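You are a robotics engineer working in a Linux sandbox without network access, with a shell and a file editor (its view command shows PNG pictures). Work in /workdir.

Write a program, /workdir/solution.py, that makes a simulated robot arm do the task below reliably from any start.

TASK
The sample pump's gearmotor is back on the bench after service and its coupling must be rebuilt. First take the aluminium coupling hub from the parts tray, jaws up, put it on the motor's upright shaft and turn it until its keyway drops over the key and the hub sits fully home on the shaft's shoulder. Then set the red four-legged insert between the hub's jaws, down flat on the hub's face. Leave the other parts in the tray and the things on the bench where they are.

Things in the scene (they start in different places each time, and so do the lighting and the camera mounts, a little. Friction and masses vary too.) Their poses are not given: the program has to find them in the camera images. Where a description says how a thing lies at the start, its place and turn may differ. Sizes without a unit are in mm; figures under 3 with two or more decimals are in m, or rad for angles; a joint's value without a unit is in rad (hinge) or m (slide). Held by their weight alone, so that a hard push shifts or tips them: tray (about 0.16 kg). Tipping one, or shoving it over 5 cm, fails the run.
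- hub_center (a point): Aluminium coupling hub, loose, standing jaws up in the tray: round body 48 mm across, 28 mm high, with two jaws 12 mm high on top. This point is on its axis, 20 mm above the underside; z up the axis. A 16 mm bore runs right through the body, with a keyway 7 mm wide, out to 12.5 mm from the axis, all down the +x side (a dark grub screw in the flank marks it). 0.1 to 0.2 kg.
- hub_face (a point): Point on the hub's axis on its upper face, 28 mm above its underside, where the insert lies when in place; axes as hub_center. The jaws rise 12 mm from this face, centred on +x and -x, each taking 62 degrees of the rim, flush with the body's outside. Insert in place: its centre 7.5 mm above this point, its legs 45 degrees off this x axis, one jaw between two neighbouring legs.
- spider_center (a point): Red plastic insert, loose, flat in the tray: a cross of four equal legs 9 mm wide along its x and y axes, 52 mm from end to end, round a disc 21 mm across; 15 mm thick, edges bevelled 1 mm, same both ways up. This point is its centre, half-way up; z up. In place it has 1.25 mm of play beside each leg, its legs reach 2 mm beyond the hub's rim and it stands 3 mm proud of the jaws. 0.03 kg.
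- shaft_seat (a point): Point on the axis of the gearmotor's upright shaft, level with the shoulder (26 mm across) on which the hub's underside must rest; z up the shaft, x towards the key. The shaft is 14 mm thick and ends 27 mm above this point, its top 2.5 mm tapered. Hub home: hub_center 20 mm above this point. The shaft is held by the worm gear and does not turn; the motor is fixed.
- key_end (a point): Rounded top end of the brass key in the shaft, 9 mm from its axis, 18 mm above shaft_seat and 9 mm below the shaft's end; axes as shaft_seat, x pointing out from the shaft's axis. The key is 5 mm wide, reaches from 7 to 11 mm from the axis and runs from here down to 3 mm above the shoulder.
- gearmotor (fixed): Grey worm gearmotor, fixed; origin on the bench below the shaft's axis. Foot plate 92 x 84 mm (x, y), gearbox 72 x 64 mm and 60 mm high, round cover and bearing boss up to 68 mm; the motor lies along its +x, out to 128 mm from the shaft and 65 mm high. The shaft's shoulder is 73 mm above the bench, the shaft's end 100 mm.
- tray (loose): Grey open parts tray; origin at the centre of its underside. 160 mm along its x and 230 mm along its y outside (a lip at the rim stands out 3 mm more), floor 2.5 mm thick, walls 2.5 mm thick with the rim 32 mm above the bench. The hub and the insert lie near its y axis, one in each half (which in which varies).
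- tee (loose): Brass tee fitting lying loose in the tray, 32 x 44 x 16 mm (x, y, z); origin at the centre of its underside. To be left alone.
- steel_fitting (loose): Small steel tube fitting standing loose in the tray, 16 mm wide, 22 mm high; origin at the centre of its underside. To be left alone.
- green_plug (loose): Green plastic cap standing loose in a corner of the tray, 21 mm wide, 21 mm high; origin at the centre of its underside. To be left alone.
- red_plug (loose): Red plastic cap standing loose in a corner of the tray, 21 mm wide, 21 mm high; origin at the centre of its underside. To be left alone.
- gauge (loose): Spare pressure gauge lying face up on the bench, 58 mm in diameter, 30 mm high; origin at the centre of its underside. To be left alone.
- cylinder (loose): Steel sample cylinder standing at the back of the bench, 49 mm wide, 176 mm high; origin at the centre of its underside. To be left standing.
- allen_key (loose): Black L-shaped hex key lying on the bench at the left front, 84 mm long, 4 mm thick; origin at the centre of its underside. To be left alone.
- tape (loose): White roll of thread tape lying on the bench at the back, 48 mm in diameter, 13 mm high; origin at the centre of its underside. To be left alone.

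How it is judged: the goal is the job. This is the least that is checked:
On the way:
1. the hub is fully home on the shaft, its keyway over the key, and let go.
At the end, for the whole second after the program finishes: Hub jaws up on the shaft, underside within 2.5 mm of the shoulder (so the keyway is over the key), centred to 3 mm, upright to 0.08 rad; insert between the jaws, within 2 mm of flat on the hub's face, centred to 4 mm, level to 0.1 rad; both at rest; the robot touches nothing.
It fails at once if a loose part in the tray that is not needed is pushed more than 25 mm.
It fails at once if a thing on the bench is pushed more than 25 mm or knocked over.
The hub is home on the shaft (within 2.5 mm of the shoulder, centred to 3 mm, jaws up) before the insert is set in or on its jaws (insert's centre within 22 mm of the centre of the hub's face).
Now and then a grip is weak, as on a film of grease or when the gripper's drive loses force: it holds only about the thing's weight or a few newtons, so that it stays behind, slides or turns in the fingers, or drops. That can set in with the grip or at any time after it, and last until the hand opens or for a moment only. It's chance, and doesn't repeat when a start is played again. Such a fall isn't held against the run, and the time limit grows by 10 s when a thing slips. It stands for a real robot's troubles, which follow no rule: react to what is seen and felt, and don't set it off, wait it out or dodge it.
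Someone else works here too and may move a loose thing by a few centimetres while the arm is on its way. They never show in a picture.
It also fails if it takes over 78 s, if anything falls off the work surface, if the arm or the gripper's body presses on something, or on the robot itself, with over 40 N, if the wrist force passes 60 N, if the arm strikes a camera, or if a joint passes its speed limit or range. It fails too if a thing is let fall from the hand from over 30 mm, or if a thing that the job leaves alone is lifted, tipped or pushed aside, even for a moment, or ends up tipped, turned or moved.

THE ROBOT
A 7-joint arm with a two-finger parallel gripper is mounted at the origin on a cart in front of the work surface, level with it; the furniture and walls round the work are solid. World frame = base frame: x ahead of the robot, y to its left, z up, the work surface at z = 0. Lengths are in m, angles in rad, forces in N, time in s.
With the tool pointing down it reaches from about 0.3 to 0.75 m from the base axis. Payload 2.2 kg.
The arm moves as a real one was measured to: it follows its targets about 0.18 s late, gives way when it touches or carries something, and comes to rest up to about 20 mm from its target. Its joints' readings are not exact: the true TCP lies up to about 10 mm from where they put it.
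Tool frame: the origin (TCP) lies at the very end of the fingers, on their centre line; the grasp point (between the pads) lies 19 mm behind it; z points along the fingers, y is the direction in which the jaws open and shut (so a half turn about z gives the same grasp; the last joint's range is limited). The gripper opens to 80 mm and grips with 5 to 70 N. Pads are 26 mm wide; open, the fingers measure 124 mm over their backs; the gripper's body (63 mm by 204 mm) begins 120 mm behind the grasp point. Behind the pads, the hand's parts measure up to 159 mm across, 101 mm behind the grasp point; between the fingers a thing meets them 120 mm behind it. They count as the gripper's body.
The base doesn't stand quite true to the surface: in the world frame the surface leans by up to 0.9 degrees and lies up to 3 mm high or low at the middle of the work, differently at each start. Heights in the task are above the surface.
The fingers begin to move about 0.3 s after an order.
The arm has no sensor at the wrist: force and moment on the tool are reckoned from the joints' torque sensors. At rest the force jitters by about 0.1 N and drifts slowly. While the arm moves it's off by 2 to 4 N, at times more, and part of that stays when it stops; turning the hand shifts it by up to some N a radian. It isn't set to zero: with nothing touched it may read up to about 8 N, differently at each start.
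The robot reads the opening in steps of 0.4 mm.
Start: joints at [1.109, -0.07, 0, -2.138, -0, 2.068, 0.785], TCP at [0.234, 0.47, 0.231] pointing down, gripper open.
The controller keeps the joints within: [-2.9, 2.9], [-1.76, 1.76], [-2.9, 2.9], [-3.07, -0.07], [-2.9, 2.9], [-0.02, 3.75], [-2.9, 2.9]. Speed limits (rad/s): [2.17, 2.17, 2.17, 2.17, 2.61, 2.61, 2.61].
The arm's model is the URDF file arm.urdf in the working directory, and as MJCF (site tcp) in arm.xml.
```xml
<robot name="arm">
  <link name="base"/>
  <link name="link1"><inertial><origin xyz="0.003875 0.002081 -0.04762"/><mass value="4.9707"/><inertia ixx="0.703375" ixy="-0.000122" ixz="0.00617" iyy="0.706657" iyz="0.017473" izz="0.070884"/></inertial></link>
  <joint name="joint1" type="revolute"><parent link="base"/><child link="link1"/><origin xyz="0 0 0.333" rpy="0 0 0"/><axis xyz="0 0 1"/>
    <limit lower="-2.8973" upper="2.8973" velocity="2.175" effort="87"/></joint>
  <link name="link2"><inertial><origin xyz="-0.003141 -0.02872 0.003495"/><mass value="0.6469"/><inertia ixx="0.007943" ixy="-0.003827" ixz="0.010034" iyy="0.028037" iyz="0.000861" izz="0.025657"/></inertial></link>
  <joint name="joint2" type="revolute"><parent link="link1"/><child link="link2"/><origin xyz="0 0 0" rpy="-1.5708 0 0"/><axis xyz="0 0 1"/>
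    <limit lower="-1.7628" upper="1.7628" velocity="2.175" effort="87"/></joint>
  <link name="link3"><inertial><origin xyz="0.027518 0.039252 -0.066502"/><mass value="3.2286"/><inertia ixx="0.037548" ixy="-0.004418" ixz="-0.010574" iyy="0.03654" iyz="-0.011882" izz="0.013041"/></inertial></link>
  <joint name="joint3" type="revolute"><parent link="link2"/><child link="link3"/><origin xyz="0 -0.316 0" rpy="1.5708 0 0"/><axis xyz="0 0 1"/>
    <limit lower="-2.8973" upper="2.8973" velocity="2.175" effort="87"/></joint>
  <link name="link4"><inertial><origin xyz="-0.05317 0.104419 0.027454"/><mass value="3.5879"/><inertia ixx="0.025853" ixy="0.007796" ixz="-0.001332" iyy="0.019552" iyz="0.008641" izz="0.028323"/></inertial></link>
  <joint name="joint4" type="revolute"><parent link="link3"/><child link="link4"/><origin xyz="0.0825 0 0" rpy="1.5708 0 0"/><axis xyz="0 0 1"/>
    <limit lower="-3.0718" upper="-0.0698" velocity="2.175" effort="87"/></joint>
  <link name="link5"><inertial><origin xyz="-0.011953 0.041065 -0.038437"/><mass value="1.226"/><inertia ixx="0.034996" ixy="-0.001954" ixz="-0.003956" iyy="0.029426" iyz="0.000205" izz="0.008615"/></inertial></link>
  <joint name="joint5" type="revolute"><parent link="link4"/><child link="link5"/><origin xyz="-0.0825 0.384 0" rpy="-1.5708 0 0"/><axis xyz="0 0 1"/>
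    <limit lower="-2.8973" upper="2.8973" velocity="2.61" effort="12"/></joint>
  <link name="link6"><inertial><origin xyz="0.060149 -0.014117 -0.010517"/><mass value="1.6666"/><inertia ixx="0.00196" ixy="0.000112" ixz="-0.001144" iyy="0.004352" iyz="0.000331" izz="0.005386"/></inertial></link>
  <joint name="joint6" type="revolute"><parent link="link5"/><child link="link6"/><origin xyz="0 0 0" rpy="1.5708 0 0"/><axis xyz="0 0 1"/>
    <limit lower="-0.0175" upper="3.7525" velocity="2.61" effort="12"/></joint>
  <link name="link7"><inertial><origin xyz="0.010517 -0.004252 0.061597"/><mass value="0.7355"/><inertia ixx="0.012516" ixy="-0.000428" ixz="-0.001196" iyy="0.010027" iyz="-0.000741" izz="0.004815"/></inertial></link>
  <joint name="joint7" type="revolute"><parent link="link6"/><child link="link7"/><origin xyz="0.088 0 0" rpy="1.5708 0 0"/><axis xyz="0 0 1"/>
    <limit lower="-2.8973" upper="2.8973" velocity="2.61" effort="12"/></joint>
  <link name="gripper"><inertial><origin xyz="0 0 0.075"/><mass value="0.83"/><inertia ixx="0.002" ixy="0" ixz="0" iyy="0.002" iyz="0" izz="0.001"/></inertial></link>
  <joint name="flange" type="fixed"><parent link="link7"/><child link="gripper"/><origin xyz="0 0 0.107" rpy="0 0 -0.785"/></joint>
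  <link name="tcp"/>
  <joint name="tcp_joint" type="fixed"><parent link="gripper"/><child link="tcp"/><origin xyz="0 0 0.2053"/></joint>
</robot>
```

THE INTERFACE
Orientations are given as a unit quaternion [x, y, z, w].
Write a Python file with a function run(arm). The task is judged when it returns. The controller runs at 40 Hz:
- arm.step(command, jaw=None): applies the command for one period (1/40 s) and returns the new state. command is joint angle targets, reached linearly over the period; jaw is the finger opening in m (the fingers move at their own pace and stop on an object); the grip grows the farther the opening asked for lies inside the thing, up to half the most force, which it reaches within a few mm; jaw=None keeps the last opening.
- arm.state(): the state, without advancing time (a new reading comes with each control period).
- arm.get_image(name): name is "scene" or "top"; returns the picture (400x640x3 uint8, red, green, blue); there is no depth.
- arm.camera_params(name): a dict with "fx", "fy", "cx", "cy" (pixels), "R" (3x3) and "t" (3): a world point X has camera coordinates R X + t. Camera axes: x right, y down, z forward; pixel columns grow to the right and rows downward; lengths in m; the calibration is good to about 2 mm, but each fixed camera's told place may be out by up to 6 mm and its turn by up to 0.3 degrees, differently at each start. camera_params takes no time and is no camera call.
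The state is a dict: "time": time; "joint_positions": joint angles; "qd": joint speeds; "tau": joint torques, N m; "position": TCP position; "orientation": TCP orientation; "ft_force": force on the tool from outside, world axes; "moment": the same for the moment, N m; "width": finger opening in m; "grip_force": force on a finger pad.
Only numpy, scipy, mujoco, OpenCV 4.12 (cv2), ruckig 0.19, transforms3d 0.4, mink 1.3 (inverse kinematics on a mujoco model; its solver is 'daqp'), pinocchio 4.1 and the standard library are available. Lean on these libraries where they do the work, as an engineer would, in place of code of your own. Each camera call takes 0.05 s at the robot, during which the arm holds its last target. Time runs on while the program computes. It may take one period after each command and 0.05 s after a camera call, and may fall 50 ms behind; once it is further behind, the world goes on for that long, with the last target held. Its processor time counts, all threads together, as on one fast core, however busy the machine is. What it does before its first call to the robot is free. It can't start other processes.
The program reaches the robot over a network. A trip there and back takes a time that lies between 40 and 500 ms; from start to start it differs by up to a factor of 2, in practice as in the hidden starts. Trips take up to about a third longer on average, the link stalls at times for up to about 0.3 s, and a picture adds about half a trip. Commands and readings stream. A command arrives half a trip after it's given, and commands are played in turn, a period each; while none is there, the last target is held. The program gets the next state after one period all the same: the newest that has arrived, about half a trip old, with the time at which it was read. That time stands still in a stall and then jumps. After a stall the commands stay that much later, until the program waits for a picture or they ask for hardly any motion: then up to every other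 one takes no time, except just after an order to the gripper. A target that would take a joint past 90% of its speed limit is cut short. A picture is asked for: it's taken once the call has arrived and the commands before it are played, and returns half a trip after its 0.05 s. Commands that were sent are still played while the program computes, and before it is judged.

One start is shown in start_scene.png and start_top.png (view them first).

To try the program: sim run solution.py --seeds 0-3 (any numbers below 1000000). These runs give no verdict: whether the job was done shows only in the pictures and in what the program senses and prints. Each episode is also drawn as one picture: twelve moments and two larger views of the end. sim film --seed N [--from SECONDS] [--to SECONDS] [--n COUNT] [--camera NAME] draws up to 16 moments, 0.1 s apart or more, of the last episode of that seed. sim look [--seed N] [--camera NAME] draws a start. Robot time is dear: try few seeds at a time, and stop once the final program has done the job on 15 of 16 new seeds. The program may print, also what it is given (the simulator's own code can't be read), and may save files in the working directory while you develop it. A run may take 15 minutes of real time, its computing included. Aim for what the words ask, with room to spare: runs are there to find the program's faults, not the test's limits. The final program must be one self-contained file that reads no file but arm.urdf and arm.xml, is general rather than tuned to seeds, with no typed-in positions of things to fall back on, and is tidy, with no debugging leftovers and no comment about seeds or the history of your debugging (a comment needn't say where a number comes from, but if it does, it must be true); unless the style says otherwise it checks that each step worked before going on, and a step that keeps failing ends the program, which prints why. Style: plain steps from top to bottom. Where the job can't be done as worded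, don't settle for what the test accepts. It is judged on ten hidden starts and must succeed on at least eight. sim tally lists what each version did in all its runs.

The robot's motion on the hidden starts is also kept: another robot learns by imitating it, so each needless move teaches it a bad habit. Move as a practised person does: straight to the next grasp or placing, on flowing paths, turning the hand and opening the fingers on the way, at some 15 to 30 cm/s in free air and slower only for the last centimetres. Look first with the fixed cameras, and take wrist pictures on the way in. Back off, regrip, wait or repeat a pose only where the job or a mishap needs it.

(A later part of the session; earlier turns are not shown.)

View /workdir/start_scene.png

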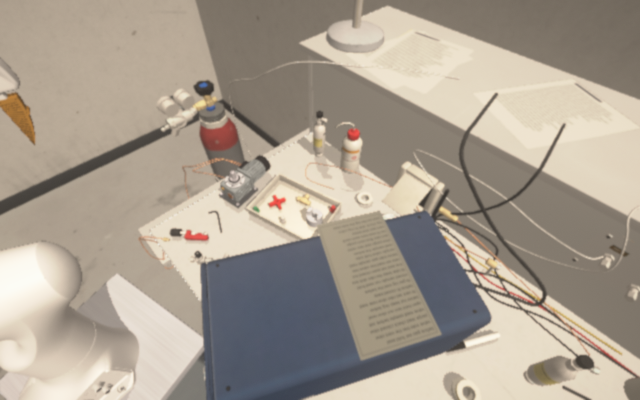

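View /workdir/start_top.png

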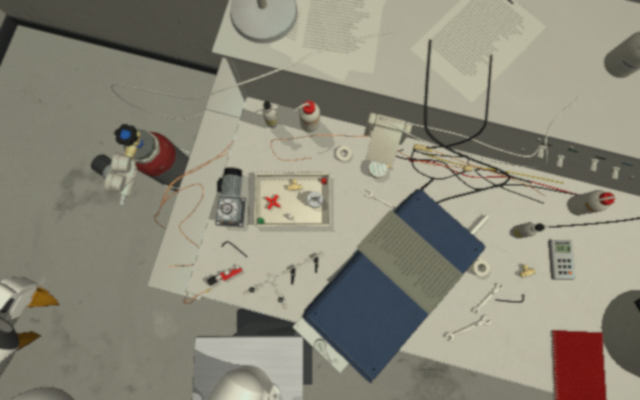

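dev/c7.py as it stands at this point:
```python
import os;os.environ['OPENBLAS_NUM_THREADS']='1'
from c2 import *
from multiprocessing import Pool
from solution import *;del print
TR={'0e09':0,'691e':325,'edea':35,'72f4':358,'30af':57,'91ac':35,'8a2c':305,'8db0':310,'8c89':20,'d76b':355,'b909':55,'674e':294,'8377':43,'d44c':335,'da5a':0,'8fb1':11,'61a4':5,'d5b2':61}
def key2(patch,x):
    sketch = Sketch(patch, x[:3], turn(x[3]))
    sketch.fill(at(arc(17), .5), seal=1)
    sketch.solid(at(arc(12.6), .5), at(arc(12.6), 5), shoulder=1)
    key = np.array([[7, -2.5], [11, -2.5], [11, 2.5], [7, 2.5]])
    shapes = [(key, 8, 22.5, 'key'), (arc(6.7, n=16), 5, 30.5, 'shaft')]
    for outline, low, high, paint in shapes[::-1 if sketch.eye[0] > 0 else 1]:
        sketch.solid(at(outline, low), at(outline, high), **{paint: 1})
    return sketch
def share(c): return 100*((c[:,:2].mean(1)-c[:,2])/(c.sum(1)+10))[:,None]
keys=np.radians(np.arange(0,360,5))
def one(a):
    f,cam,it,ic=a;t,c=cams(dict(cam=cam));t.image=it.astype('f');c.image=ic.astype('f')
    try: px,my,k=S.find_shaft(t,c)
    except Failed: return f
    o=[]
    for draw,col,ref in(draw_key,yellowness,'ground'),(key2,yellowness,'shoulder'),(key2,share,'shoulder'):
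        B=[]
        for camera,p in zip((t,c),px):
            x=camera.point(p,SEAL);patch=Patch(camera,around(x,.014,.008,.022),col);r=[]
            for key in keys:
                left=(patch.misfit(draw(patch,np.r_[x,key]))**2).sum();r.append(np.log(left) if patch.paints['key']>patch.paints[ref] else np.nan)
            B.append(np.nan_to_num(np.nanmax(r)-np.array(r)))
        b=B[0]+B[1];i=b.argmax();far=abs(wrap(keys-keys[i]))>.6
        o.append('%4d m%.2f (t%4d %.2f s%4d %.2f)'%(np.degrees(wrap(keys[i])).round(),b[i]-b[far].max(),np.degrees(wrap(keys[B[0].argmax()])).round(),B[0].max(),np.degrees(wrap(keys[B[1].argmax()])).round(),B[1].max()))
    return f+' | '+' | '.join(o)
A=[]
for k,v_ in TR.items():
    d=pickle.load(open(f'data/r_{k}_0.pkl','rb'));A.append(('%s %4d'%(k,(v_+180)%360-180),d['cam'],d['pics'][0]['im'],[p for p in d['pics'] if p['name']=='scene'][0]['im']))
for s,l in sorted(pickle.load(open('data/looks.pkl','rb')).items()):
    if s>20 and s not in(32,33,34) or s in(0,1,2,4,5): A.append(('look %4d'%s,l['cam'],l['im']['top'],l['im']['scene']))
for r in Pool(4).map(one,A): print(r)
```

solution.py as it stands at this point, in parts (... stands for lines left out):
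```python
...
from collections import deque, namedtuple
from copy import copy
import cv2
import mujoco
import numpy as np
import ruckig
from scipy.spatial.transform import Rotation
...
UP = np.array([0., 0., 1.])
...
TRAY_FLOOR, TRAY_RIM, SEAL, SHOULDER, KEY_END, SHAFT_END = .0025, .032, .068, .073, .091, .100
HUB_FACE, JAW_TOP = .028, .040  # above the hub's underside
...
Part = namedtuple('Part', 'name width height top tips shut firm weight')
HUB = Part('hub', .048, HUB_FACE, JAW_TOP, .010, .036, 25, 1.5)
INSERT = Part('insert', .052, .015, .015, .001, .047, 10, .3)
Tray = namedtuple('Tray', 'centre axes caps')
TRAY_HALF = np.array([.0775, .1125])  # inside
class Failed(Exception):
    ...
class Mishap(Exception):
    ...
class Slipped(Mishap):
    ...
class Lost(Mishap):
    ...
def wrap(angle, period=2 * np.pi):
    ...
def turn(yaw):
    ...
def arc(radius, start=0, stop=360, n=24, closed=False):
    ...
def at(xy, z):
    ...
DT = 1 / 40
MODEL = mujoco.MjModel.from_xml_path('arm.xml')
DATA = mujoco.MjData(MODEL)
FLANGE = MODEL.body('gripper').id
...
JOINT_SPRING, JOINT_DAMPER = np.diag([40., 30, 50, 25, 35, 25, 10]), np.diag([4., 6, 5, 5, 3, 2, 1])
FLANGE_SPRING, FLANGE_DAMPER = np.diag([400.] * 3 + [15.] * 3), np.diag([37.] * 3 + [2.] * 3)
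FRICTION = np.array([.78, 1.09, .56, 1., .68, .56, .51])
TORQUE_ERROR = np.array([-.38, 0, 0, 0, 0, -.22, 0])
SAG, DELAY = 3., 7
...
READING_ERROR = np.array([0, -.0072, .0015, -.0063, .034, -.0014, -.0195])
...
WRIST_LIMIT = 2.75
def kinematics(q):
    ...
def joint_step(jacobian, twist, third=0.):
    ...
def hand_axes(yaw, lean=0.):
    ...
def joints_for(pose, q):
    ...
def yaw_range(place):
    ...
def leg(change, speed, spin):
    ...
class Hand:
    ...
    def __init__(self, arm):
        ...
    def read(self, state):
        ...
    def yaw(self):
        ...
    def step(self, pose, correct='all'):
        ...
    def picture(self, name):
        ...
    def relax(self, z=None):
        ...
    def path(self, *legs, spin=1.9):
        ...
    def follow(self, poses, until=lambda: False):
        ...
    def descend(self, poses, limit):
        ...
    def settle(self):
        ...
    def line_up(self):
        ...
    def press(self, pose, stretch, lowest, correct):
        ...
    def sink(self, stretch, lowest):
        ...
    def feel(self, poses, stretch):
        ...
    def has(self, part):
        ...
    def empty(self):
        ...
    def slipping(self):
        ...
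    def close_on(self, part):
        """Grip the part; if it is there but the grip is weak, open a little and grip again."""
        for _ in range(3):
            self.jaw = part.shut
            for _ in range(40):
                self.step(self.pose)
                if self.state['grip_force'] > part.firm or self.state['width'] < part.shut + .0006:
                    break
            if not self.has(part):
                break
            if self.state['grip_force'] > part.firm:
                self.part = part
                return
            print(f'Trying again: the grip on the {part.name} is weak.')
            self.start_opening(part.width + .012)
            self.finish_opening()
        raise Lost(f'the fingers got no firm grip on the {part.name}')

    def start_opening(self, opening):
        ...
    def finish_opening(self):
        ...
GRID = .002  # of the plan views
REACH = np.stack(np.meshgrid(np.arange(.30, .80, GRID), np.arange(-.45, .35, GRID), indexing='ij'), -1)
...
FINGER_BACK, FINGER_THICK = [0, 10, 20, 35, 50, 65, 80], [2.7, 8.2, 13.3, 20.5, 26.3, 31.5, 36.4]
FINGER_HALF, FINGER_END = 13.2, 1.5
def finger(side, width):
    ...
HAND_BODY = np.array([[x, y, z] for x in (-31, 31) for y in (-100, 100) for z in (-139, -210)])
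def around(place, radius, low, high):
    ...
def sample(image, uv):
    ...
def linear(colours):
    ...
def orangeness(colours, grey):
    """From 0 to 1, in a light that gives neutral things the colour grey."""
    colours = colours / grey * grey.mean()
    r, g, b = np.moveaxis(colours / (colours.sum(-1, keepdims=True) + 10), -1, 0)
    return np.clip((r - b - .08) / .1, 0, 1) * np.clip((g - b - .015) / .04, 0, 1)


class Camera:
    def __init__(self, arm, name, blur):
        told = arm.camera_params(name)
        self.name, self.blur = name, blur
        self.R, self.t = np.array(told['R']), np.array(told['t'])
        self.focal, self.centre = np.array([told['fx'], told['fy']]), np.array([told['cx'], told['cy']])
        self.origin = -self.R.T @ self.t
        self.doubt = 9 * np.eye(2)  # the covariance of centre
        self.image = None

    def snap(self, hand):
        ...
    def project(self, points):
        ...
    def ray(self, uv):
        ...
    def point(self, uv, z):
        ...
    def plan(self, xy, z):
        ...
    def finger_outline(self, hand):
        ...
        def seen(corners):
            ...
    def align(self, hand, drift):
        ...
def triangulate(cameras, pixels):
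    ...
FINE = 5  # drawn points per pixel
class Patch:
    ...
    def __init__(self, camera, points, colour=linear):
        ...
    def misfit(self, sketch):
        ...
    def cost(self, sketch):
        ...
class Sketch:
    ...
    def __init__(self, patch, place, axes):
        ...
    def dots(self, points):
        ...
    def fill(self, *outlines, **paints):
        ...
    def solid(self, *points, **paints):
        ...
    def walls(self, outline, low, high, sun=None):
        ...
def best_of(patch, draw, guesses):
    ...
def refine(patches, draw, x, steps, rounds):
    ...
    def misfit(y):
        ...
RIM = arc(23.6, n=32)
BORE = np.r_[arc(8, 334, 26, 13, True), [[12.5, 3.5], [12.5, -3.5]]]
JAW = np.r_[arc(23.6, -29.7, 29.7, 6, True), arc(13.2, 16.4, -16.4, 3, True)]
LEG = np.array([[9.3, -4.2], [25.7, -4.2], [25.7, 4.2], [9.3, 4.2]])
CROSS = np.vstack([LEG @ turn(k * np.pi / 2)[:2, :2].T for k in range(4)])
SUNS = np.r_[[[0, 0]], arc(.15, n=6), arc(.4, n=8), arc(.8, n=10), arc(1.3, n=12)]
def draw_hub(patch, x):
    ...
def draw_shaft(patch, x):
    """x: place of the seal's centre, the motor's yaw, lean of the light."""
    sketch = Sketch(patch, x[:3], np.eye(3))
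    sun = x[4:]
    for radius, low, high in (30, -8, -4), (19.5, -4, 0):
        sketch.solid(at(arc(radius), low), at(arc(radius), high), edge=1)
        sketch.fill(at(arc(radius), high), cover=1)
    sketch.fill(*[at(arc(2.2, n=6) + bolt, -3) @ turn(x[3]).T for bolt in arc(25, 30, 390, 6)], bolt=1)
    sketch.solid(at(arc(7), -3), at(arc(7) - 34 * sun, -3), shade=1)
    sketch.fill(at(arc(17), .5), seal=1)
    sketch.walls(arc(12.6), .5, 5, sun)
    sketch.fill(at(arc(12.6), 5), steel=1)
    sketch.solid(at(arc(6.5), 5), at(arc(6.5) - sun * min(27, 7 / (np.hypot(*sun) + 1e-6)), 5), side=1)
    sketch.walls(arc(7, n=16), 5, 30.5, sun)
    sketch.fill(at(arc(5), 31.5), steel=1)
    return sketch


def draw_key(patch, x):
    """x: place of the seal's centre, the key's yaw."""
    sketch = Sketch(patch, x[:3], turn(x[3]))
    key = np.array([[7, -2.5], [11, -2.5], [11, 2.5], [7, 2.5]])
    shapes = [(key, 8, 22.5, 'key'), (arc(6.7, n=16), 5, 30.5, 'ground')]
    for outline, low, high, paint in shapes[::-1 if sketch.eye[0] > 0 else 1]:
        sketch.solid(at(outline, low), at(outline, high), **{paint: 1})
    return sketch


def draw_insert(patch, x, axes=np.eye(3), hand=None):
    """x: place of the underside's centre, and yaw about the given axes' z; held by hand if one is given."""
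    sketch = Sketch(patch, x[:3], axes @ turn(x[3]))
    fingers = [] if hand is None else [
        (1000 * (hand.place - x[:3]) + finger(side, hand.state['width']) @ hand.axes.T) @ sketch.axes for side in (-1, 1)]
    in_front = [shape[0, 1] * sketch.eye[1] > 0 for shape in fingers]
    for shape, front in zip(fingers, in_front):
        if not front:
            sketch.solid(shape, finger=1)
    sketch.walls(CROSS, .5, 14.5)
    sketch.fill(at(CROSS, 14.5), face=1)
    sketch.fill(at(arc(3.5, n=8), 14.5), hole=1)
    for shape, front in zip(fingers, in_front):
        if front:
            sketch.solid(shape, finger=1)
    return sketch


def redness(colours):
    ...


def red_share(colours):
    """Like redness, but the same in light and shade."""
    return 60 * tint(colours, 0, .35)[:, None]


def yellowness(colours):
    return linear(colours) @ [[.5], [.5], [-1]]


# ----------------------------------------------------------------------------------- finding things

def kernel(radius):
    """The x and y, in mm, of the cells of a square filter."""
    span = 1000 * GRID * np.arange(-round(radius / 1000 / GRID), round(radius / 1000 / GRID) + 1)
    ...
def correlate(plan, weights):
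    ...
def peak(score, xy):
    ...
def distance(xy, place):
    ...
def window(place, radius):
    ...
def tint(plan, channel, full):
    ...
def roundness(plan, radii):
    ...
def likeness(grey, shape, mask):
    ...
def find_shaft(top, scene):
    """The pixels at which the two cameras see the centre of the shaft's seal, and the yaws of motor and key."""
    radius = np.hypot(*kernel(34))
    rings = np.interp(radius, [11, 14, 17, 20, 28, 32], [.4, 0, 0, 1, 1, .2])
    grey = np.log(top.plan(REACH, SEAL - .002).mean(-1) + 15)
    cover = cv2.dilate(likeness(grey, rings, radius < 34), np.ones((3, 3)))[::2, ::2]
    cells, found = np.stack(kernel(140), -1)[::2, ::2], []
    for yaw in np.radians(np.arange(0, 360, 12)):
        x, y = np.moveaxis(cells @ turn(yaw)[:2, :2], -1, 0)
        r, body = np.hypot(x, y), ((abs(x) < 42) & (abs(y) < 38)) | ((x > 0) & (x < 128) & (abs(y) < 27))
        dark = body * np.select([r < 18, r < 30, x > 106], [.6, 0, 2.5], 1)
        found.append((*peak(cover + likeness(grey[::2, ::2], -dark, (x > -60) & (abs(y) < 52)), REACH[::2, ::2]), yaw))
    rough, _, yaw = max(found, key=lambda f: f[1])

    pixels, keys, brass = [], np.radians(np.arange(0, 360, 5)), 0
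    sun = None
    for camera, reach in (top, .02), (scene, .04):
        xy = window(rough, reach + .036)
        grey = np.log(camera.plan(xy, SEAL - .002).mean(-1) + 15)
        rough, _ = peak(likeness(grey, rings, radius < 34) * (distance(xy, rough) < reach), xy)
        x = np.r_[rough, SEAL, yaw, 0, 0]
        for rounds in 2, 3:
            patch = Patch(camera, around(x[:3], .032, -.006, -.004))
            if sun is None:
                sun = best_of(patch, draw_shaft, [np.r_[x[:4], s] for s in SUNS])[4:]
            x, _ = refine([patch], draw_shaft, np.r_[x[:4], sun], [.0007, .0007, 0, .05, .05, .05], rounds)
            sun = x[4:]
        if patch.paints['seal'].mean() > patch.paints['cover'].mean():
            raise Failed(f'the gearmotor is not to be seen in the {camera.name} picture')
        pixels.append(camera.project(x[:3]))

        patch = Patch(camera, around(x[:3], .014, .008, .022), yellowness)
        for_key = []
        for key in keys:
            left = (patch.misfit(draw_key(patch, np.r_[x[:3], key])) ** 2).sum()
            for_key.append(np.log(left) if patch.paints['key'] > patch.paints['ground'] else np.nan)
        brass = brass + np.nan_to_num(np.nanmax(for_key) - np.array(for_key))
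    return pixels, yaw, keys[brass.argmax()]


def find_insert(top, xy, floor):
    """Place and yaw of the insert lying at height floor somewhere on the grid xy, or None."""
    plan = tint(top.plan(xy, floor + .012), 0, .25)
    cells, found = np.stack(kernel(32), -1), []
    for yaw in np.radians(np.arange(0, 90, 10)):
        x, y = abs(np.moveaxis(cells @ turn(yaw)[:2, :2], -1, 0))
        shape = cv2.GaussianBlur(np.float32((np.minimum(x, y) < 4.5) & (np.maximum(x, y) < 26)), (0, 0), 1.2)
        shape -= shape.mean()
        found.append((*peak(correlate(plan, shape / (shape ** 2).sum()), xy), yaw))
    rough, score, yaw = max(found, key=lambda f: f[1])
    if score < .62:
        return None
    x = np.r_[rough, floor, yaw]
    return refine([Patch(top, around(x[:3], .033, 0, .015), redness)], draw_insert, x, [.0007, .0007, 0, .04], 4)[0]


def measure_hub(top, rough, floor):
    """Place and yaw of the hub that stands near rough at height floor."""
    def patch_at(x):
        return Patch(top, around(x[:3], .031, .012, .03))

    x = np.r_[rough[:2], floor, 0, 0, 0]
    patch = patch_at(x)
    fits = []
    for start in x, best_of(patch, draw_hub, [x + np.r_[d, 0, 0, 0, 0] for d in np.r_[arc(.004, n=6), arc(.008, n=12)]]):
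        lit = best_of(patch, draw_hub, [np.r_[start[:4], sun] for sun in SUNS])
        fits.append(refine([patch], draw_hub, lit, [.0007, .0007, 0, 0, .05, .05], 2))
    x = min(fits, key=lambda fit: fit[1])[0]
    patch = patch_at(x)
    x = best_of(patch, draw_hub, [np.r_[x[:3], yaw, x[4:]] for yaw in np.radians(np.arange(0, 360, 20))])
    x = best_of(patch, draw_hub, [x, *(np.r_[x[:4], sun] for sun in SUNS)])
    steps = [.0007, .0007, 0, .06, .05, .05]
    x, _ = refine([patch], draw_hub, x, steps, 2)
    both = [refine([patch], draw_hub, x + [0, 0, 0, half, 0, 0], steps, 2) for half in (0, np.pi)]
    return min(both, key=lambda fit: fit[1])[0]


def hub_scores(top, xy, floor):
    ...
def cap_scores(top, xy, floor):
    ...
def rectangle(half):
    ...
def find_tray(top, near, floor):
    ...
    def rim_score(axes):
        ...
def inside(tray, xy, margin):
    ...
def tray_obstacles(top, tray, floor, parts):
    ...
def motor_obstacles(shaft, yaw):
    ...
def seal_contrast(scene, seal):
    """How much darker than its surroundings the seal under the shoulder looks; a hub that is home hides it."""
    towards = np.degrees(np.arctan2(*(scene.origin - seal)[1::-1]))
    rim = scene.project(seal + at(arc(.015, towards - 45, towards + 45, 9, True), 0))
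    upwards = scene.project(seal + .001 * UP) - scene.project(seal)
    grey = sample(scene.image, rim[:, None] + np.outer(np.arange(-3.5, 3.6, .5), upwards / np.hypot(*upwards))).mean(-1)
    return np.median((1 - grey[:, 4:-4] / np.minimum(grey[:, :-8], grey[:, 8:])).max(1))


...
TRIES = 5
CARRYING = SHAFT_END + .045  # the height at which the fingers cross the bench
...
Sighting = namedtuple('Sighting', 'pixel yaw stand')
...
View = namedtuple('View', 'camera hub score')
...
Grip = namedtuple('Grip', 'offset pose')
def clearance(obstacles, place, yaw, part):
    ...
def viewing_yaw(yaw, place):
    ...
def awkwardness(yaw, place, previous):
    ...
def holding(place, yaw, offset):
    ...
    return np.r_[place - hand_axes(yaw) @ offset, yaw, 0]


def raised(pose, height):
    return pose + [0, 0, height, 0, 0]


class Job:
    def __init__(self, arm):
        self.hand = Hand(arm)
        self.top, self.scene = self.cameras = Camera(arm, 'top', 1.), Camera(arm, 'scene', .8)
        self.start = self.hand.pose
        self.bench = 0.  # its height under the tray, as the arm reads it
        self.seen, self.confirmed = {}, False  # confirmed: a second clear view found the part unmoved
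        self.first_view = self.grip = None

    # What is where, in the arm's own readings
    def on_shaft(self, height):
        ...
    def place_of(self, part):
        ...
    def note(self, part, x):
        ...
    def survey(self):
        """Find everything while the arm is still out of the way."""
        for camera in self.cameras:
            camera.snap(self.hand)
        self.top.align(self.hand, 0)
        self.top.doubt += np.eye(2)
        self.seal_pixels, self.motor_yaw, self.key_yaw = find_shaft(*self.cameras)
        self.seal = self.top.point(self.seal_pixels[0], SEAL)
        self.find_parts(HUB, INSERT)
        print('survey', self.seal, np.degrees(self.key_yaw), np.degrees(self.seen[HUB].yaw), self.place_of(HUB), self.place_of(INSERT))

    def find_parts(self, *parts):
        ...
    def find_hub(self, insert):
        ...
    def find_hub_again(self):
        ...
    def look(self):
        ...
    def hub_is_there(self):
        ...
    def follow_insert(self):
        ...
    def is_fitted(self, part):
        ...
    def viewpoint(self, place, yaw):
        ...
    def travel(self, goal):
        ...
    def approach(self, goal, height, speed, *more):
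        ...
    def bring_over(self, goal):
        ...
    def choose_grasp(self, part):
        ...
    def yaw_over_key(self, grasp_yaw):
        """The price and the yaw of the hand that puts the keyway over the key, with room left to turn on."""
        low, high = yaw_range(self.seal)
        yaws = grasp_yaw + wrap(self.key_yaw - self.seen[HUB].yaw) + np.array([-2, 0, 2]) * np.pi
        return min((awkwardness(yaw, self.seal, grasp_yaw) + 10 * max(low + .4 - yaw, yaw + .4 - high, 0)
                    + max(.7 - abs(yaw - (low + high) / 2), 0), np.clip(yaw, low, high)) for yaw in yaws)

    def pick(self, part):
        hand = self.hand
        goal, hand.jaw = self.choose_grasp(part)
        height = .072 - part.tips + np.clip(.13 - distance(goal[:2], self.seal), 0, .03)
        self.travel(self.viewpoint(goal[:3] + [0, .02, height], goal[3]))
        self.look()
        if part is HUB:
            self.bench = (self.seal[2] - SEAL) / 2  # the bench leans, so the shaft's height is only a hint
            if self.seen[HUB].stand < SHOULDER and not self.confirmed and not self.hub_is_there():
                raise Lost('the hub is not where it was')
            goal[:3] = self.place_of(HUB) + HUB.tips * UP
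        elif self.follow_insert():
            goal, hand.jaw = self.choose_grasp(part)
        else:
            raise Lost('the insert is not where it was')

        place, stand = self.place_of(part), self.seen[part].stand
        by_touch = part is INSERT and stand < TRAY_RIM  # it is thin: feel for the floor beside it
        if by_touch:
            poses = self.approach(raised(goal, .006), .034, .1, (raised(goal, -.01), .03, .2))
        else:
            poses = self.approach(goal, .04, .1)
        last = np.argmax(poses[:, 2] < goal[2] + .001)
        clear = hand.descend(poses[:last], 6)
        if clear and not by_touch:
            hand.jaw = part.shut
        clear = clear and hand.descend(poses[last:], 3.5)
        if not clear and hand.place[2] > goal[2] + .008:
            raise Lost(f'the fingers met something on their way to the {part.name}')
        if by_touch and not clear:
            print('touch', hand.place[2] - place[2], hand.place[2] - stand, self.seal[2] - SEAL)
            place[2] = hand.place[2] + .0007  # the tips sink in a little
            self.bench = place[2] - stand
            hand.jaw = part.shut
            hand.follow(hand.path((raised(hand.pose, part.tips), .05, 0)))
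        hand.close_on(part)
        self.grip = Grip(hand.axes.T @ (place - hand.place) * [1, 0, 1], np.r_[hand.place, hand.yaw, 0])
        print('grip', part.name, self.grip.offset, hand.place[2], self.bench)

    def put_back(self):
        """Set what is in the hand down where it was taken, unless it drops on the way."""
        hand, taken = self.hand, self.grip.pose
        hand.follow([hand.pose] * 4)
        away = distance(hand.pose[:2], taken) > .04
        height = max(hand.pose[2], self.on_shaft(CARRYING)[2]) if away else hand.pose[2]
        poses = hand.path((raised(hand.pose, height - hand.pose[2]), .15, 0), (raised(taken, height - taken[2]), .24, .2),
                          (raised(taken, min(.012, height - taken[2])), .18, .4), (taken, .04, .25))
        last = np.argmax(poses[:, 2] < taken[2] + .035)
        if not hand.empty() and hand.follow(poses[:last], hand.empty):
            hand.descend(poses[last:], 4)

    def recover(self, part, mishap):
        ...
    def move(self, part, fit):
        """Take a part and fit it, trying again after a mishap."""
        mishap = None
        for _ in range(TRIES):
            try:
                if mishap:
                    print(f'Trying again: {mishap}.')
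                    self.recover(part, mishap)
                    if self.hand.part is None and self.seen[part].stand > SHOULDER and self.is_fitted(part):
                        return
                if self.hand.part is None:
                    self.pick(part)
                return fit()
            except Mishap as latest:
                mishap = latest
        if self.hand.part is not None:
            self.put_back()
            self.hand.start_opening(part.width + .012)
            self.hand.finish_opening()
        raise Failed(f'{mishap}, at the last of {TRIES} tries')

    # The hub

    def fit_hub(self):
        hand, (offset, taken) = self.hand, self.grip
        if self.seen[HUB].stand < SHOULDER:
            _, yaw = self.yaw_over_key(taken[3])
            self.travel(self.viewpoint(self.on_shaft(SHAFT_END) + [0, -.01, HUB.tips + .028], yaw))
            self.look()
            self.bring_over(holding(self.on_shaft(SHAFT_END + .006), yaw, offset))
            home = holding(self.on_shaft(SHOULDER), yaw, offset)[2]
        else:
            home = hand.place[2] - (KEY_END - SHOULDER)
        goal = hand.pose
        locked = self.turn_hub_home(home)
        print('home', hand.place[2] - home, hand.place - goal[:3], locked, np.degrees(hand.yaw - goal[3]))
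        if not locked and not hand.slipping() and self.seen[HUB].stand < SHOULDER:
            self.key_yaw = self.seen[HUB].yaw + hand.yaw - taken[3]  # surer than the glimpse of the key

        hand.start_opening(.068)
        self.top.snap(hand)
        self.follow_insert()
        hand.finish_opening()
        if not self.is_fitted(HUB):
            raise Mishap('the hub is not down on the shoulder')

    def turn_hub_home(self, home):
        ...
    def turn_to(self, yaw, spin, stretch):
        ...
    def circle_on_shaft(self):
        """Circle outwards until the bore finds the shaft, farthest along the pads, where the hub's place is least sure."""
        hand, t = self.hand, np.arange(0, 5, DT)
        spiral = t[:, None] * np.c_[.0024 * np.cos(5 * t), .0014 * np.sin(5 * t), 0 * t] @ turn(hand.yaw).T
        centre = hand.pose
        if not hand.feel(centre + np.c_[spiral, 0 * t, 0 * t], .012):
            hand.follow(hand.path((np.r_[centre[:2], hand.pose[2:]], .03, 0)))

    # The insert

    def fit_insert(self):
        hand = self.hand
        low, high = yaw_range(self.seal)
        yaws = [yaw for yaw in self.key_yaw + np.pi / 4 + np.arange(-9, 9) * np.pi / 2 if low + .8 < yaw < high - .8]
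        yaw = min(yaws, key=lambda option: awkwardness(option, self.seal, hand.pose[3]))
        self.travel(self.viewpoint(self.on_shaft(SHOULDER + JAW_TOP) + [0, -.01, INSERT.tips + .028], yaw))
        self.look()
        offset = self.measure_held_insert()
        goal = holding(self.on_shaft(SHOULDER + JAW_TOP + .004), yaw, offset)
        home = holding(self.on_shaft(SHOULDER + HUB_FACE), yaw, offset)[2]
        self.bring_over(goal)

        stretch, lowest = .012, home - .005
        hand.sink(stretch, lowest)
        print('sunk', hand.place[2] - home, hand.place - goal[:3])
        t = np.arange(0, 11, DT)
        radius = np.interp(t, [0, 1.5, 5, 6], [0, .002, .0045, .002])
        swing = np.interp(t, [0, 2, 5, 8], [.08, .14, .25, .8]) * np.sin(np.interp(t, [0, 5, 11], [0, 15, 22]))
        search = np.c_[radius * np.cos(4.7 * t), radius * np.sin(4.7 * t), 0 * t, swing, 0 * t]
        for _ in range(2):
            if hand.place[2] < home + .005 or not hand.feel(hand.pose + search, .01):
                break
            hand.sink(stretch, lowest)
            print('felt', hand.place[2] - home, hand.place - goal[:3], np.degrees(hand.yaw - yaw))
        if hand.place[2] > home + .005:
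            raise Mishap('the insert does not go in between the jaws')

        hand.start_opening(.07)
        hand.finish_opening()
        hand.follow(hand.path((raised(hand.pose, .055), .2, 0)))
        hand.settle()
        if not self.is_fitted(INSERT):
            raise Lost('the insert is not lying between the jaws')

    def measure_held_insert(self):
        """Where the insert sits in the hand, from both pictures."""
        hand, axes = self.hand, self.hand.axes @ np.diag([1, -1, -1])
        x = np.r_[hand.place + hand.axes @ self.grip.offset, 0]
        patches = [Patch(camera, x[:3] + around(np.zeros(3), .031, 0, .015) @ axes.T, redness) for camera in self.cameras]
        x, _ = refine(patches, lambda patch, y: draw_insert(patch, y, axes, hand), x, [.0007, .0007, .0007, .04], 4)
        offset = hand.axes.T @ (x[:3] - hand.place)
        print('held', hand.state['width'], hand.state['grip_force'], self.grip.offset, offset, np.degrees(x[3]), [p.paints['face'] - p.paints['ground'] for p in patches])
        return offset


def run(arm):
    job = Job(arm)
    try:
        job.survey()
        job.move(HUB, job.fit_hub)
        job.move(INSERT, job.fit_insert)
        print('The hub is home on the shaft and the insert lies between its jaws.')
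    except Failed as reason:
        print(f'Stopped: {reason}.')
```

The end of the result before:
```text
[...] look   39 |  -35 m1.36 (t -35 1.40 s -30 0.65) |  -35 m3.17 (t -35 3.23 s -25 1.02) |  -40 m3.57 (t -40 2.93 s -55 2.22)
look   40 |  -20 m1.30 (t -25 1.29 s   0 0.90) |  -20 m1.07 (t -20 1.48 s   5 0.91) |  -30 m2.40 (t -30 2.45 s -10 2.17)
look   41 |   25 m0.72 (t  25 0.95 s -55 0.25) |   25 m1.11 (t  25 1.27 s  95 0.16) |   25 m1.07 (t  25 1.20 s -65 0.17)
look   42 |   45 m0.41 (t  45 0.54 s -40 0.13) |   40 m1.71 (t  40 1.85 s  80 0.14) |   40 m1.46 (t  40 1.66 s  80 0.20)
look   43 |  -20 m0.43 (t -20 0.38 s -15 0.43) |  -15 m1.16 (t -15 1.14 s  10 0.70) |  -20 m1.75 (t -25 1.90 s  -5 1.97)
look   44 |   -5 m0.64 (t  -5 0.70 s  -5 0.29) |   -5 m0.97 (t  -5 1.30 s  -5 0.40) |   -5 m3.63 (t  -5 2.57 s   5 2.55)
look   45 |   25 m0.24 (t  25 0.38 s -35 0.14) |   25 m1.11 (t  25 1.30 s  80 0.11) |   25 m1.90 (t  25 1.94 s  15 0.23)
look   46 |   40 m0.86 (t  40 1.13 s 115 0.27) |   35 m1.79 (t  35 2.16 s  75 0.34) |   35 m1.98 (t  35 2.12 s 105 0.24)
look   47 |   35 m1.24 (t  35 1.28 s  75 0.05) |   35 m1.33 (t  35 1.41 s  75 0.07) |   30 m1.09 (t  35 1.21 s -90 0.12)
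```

```bash
cd /workdir && python - <<'E'
s=open('solution.py').read()
def rep(a,b,n=1):
    global s
    assert s.count(a)==n,(s.count(a),a)
    s=s.replace(a,b)
rep('''    key = np.array([[7, -2.5], [11, -2.5], [11, 2.5], [7, 2.5]])
    shapes = [(key, 8, 22.5, 'key'), (arc(6.7, n=16), 5, 30.5, 'ground')]
''','''    sketch.fill(at(arc(17), .5), seal=1)
    sketch.solid(at(arc(12.6), .5), at(arc(12.6), 5), shoulder=1)
    key = np.array([[7, -2.5], [11, -2.5], [11, 2.5], [7, 2.5]])
    shapes = [(key, 8, 22.5, 'key'), (arc(6.7, n=16), 5, 30.5, 'shaft')]
''')
rep('''def yellowness(colours):
    return linear(colours) @ [[.5], [.5], [-1]]
''','''def yellowness(colours):
    """Two measures: the amount of yellow, which is sharper, and its share, which holds up in the shade."""
    return np.c_[linear(colours) @ [.5, .5, -1], 100 * colours @ [.5, .5, -1] / (colours.sum(1) + 10)]
''')
rep("""    pixels, keys, brass = [], np.radians(np.arange(0, 360, 5)), 0
    sun = None
""","""    pixels, sun = [], None
""")
a=s.index("\n        patch = Patch(camera, around(x[:3], .014, .008, .022), yellowness)");b=s.index("def find_insert(")
s=s[:a]+'''    return pixels, yaw


def find_key(cameras, seal_pixels):
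    """The yaw at which a brass key beside the shaft explains both pictures best."""
    yaws, evidence = np.radians(np.arange(0, 360, 5)), 0
    for camera, pixel in zip(cameras, seal_pixels):
        seal = camera.point(pixel, SEAL)
        patch, left, brassy = Patch(camera, around(seal, .014, .008, .022), yellowness), [], []
        for yaw in yaws:
            left.append(np.log((patch.misfit(draw_key(patch, np.r_[seal, yaw])) ** 2).sum(0)))
            brassy.append(patch.paints['key'] > patch.paints['shoulder'])
        evidence = evidence + (np.max(left, 0) - left) * brassy @ [1, .4]
    return yaws[evidence.argmax()]


'''+s[b:]
rep('''"""The pixels at which the two cameras see the centre of the shaft's seal, and the yaws of motor and key."""''','''"""The pixels at which the two cameras see the centre of the shaft's seal, and the motor's yaw."""''')
rep("""        self.seal_pixels, self.motor_yaw, self.key_yaw = find_shaft(*self.cameras)
""","""        self.seal_pixels, self.motor_yaw = find_shaft(*self.cameras)
        self.key_yaw = find_key(self.cameras, self.seal_pixels)
""")
open('solution.py','w').write(s)
t=open('dev/c7.py').read();a=t.index("    try: px,my,k");b=t.index("A=[]")
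open('dev/c8.py','w').write(t[:a]+"    return f+' -> %d'%np.degrees(wrap(find_key((t,c),find_shaft(t,c)[0]))).round()\n"+t[b:])
E
cd dev; python c8.py | paste - - - - - -
```

```text
0e09    0 -> 5	691e  -35 -> -35	edea   35 -> 35	72f4   -2 -> -5	30af   57 -> 60	91ac   35 -> 35
8a2c  -55 -> -55	8db0  -50 -> -55	8c89   20 -> 25	d76b   -5 -> 0	b909   55 -> 55	674e  -66 -> -65
8377   43 -> 45	d44c  -25 -> -25	da5a    0 -> 5	8fb1   11 -> 10	61a4    5 -> 0	d5b2   61 -> 70
look    0 -> 20	look    1 -> 5	look    2 -> -75	look    4 -> -55	look    5 -> -60	look   21 -> -60
look   22 -> 55	look   23 -> -45	look   24 -> -40	look   25 -> 35	look   26 -> -35	look   27 -> -30
look   28 -> 45	look   29 -> -15	look   30 -> -50	look   31 -> -35	look   35 -> 70	look   36 -> 50
look   37 -> -45	look   38 -> 5	look   39 -> -40	look   40 -> -25	look   41 -> 25	look   42 -> 40
look   43 -> -15	look   44 -> -5	look   45 -> 25	look   46 -> 35	look   47 -> 35
```

```bash
cd /workdir && cp solution.py dev/sol_debug.py && python - <<'E'
import re
L=open('solution.py').read().split('\n')
keep=("print(f'Trying again","print('The hub is home","print(f'Stopped")
s='\n'.join(l for l in L if not(l.strip().startswith('print(') and not l.strip().startswith(keep)))
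def rep(a,b,n=1):
    global s
    assert s.count(a)==n,(s.count(a),a)
    s=s.replace(a,b)
rep("        goal = hand.pose\n        locked","        locked")
rep("""        offset = hand.axes.T @ (x[:3] - hand.place)
        return offset
""","""        return hand.axes.T @ (x[:3] - hand.place)
""")
rep("""        goal = holding(self.on_shaft(SHOULDER + JAW_TOP + .004), yaw, offset)
        home = holding(self.on_shaft(SHOULDER + HUB_FACE), yaw, offset)[2]
        self.bring_over(goal)

        stretch, lowest = .012, home - .005
        hand.sink(stretch, lowest)
""","""        self.bring_over(holding(self.on_shaft(SHOULDER + JAW_TOP + .004), yaw, offset))
        self.work_insert_home(holding(self.on_shaft(SHOULDER + HUB_FACE), yaw, offset)[2])

        hand.start_opening(.07)
        hand.finish_opening()
        hand.follow(hand.path((raised(hand.pose, .055), .2, 0)))
        hand.settle()
        if not self.is_fitted(INSERT):
            raise Lost('the insert is not lying between the jaws')

    def work_insert_home(self, home):
        \"\"\"Let the insert down until the hand is at the height home; if it lands on the jaws, circle and swing it.\"\"\"
        hand, stretch, lowest = self.hand, .012, home - .005
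        hand.sink(stretch, lowest)
""")
rep("""            raise Mishap('the insert does not go in between the jaws')

        hand.start_opening(.07)
        hand.finish_opening()
        hand.follow(hand.path((raised(hand.pose, .055), .2, 0)))
        hand.settle()
        if not self.is_fitted(INSERT):
            raise Lost('the insert is not lying between the jaws')
""","""            raise Mishap('the insert does not go in between the jaws')
""")
rep("    def fit_insert(self):\n",'    def fit_insert(self):\n        """Carry the insert to the hub, set it between the jaws, let go and check."""\n')
rep("    def fit_hub(self):\n",'    def fit_hub(self):\n        """Carry the hub to the shaft, unless it was taken there, turn it home, let go and check."""\n')
rep("    def pick(self, part):\n",'    def pick(self, part):\n        """Go to a part, see that it is still there, and grip it."""\n')
rep("""            raise Lost('the insert is not where it was')

        place, stand = self.place_of(part), self.seen[part].stand
""","""            raise Lost('the insert is not where it was')
        self.grasp(part, goal)

    def grasp(self, part, goal):
        \"\"\"From a viewpoint down to the pose goal, minding the force, and close the fingers.\"\"\"
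        hand, place, stand = self.hand, self.place_of(part), self.seen[part].stand
""")
rep("""        self.scene = self.cameras""","""        self.scene = self.cameras""",0)
rep("""        self.first_view = self.grip = None
""","""        self.seal_pixels = self.seal = self.motor_yaw = self.key_yaw = None
        self.tray = self.obstacle_pixels = self.obstacle_heights = self.first_view = self.grip = None
""")
rep("class Job:\n",'class Job:\n    """What is known of the bench, and the steps of the work."""\n\n')
rep("class Camera:\n",'class Camera:\n    """A fixed camera\'s model and its latest picture."""\n\n')
rep("""    fingers = [] if hand is None else [
        (1000 * (hand.place - x[:3]) + finger(side, hand.state['width']) @ hand.axes.T) @ sketch.axes for side in (-1, 1)]
""","""    fingers = [(1000 * (hand.place - x[:3]) + finger(side, hand.state['width']) @ hand.axes.T) @ sketch.axes
               for side in (-1, 1) if hand]
""")
rep("""    fits = []
    for start in x, best_of(patch, draw_hub, [x + np.r_[d, 0, 0, 0, 0] for d in np.r_[arc(.004, n=6), arc(.008, n=12)]]):
""","""    nearby, fits = [x + np.r_[d, 0, 0, 0, 0] for d in np.r_[arc(.004, n=6), arc(.008, n=12)]], []
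    for start in x, best_of(patch, draw_hub, nearby):
""")
rep("""    grey = sample(scene.image, rim[:, None] + np.outer(np.arange(-3.5, 3.6, .5), upwards / np.hypot(*upwards))).mean(-1)
""","""    across = np.outer(np.arange(-3.5, 3.6, .5), upwards / np.hypot(*upwards))
    grey = sample(scene.image, rim[:, None] + across).mean(-1)
""")
rep("""        poses = hand.path((raised(hand.pose, height - hand.pose[2]), .15, 0), (raised(taken, height - taken[2]), .24, .2),
                          (raised(taken, min(.012, height - taken[2])), .18, .4), (taken, .04, .25))
""","""        drop = height - taken[2]
        poses = hand.path((raised(hand.pose, height - hand.pose[2]), .15, 0), (raised(taken, drop), .24, .2),
                          (raised(taken, min(.012, drop)), .18, .4), (taken, .04, .25))
""")
rep('''"""Circle outwards until the bore finds the shaft, farthest along the pads, where the hub's place is least sure."""''','''"""Circle outwards until the bore finds the shaft, widest along the pads, which do not centre the hub."""''')
rep("""        job.survey()
        job.move(HUB, job.fit_hub)
        job.move(INSERT, job.fit_insert)
        print('The hub is home on the shaft and the insert lies between its jaws.')
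""","""        job.survey()
        job.move(HUB, job.fit_hub)
        print('The hub is home on the shaft.')
        job.move(INSERT, job.fit_insert)
        print('The insert lies between the jaws.')
""")
open('solution.py','w').write(s)
E
awk 'length>120{print FILENAME": "FNR": "$0}' solution.py; python -m pyflakes solution.py 2>&1 | head; grep -n "print(" solution.py; python - <<'E'
import ast,re
src=open('/workdir/solution.py').read();t=ast.parse(src)
names=[n.name for n in ast.walk(t) if isinstance(n,(ast.FunctionDef,ast.ClassDef))]+[x.id for n in t.body if isinstance(n,ast.Assign) for tg in n.targets for x in ast.walk(tg) if isinstance(x,ast.Name)]
print([n for n in names if len(re.findall(r'\b'+n+r'\b',src))<2])
for f in ast.walk(t):
    if isinstance(f,ast.FunctionDef):
        st={x.id for x in ast.walk(f) if isinstance(x,ast.Name) and isinstance(x.ctx,ast.Store)}|{a.arg for a in f.args.args};ld={x.id for x in ast.walk(f) if isinstance(x,ast.Name) and isinstance(x.ctx,ast.Load)}
        if st-ld-{'_','self'}: print(f.name,st-ld)
E
wc -l solution.py; sim run solution.py --seeds 100-103
```

```text
solution.py: 1299:         patches = [Patch(camera, x[:3] + around(np.zeros(3), .031, 0, .015) @ axes.T, redness) for camera in self.cameras]
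315:            print(f'Trying again: the grip on the {part.name} is weak.')
1175:                    print(f'Trying again: {mishap}.')
1309:        print('The hub is home on the shaft.')
1311:        print('The insert lies between the jaws.')
1313:        print(f'Stopped: {reason}.')
[]
1313 solution.py
seed 100: ran (27.01 s, 0.92 s of it while the program computed)
  peaks (forces smoothed over 0.04 s; joint_speed as a share of its limit): {'wrist_N': 12.43, 'joint_speed': 0.5}
  printed:
    The hub is home on the shaft.
    Trying again: the grip on the insert gave way.
    The insert lies between the jaws.
seed 101: ran (47.09 s, 0.93 s of it while the program computed)
  peaks (forces smoothed over 0.04 s; joint_speed as a share of its limit): {'wrist_N': 15.8, 'joint_speed': 0.68}
  printed:
    Trying again: the hub is not down on the shoulder.
    The hub is home on the shaft.
    The insert lies between the jaws.
seed 102: ran (24.97 s, 0.9 s of it while the program computed)
  peaks (forces smoothed over 0.04 s; joint_speed as a share of its limit): {'wrist_N': 15.3, 'joint_speed': 0.62}
  printed:
    The hub is home on the shaft.
    The insert lies between the jaws.
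seed 103: ran (24.68 s, 0.88 s of it while the program computed)
  peaks (forces smoothed over 0.04 s; joint_speed as a share of its limit): {'wrist_N': 15.9, 'joint_speed': 0.56}
  printed:
    The hub is home on the shaft.
    The insert lies between the jaws.
seed 100 drawn, picture: /workdir/pics/film_40_100.png
seed 101 drawn, picture: /workdir/pics/film_40_101.png
seed 102 drawn, picture: /workdir/pics/film_40_102.png
seed 103 drawn, picture: /workdir/pics/film_40_103.png
4 run
```

View /workdir/pics/film_40_101.png

```bash
cd /workdir && sim tally | tail -9; sim film --seed 101 --from 8 --to 15 --n 16 --camera scene
```

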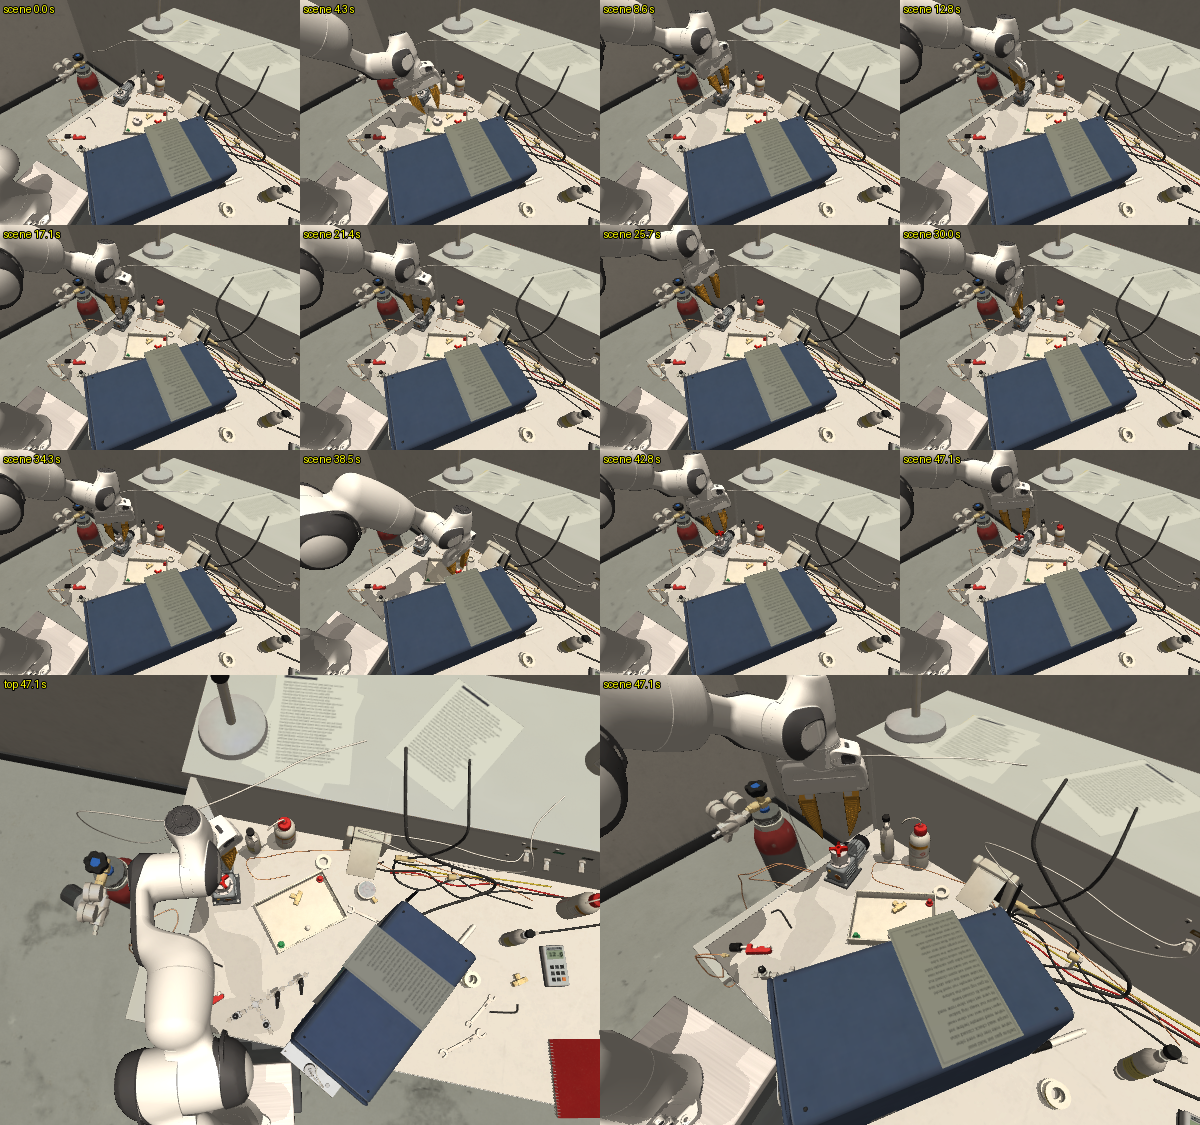

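```text
version 9, dev/rec.py: 4 runs, on seeds 9,32-34; peak wrist force 12 N, highest fall 1 mm, largest shift of a thing to be left alone 0 mm
version 10, dev/rec.py: 1 runs, on seeds 13; peak wrist force 10 N, highest fall 0 mm, largest shift of a thing to be left alone 0 mm
version 11, dev/rec.py: 1 runs, on seeds 14; peak wrist force 16 N, highest fall 2 mm, largest shift of a thing to be left alone 1 mm
version 12, dev/rec.py: 1 runs, on seeds 13; peak wrist force 14 N, highest fall 0 mm, largest shift of a thing to be left alone 0 mm
version 13, dev/rec.py: 1 runs, on seeds 14; peak wrist force 14 N, highest fall 0 mm, largest shift of a thing to be left alone 1 mm
version 14, dev/rec.py: 1 runs, on seeds 15; peak wrist force 11 N, highest fall 2 mm, largest shift of a thing to be left alone 0 mm
version 15, dev/rec.py: 1 runs, on seeds 16; peak wrist force 3 N, highest fall 30 mm, largest shift of a thing to be left alone 0 mm
version 16, dev/rec.py: 4 runs, on seeds 17-20; peak wrist force 15 N, highest fall 0 mm, largest shift of a thing to be left alone 1 mm
version 17, solution.py as it stands: 4 runs, on seeds 100-103; peak wrist force 16 N, highest fall 3 mm, largest shift of a thing to be left alone 1 mm
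picture: /workdir/pics/part_5_101.png
```

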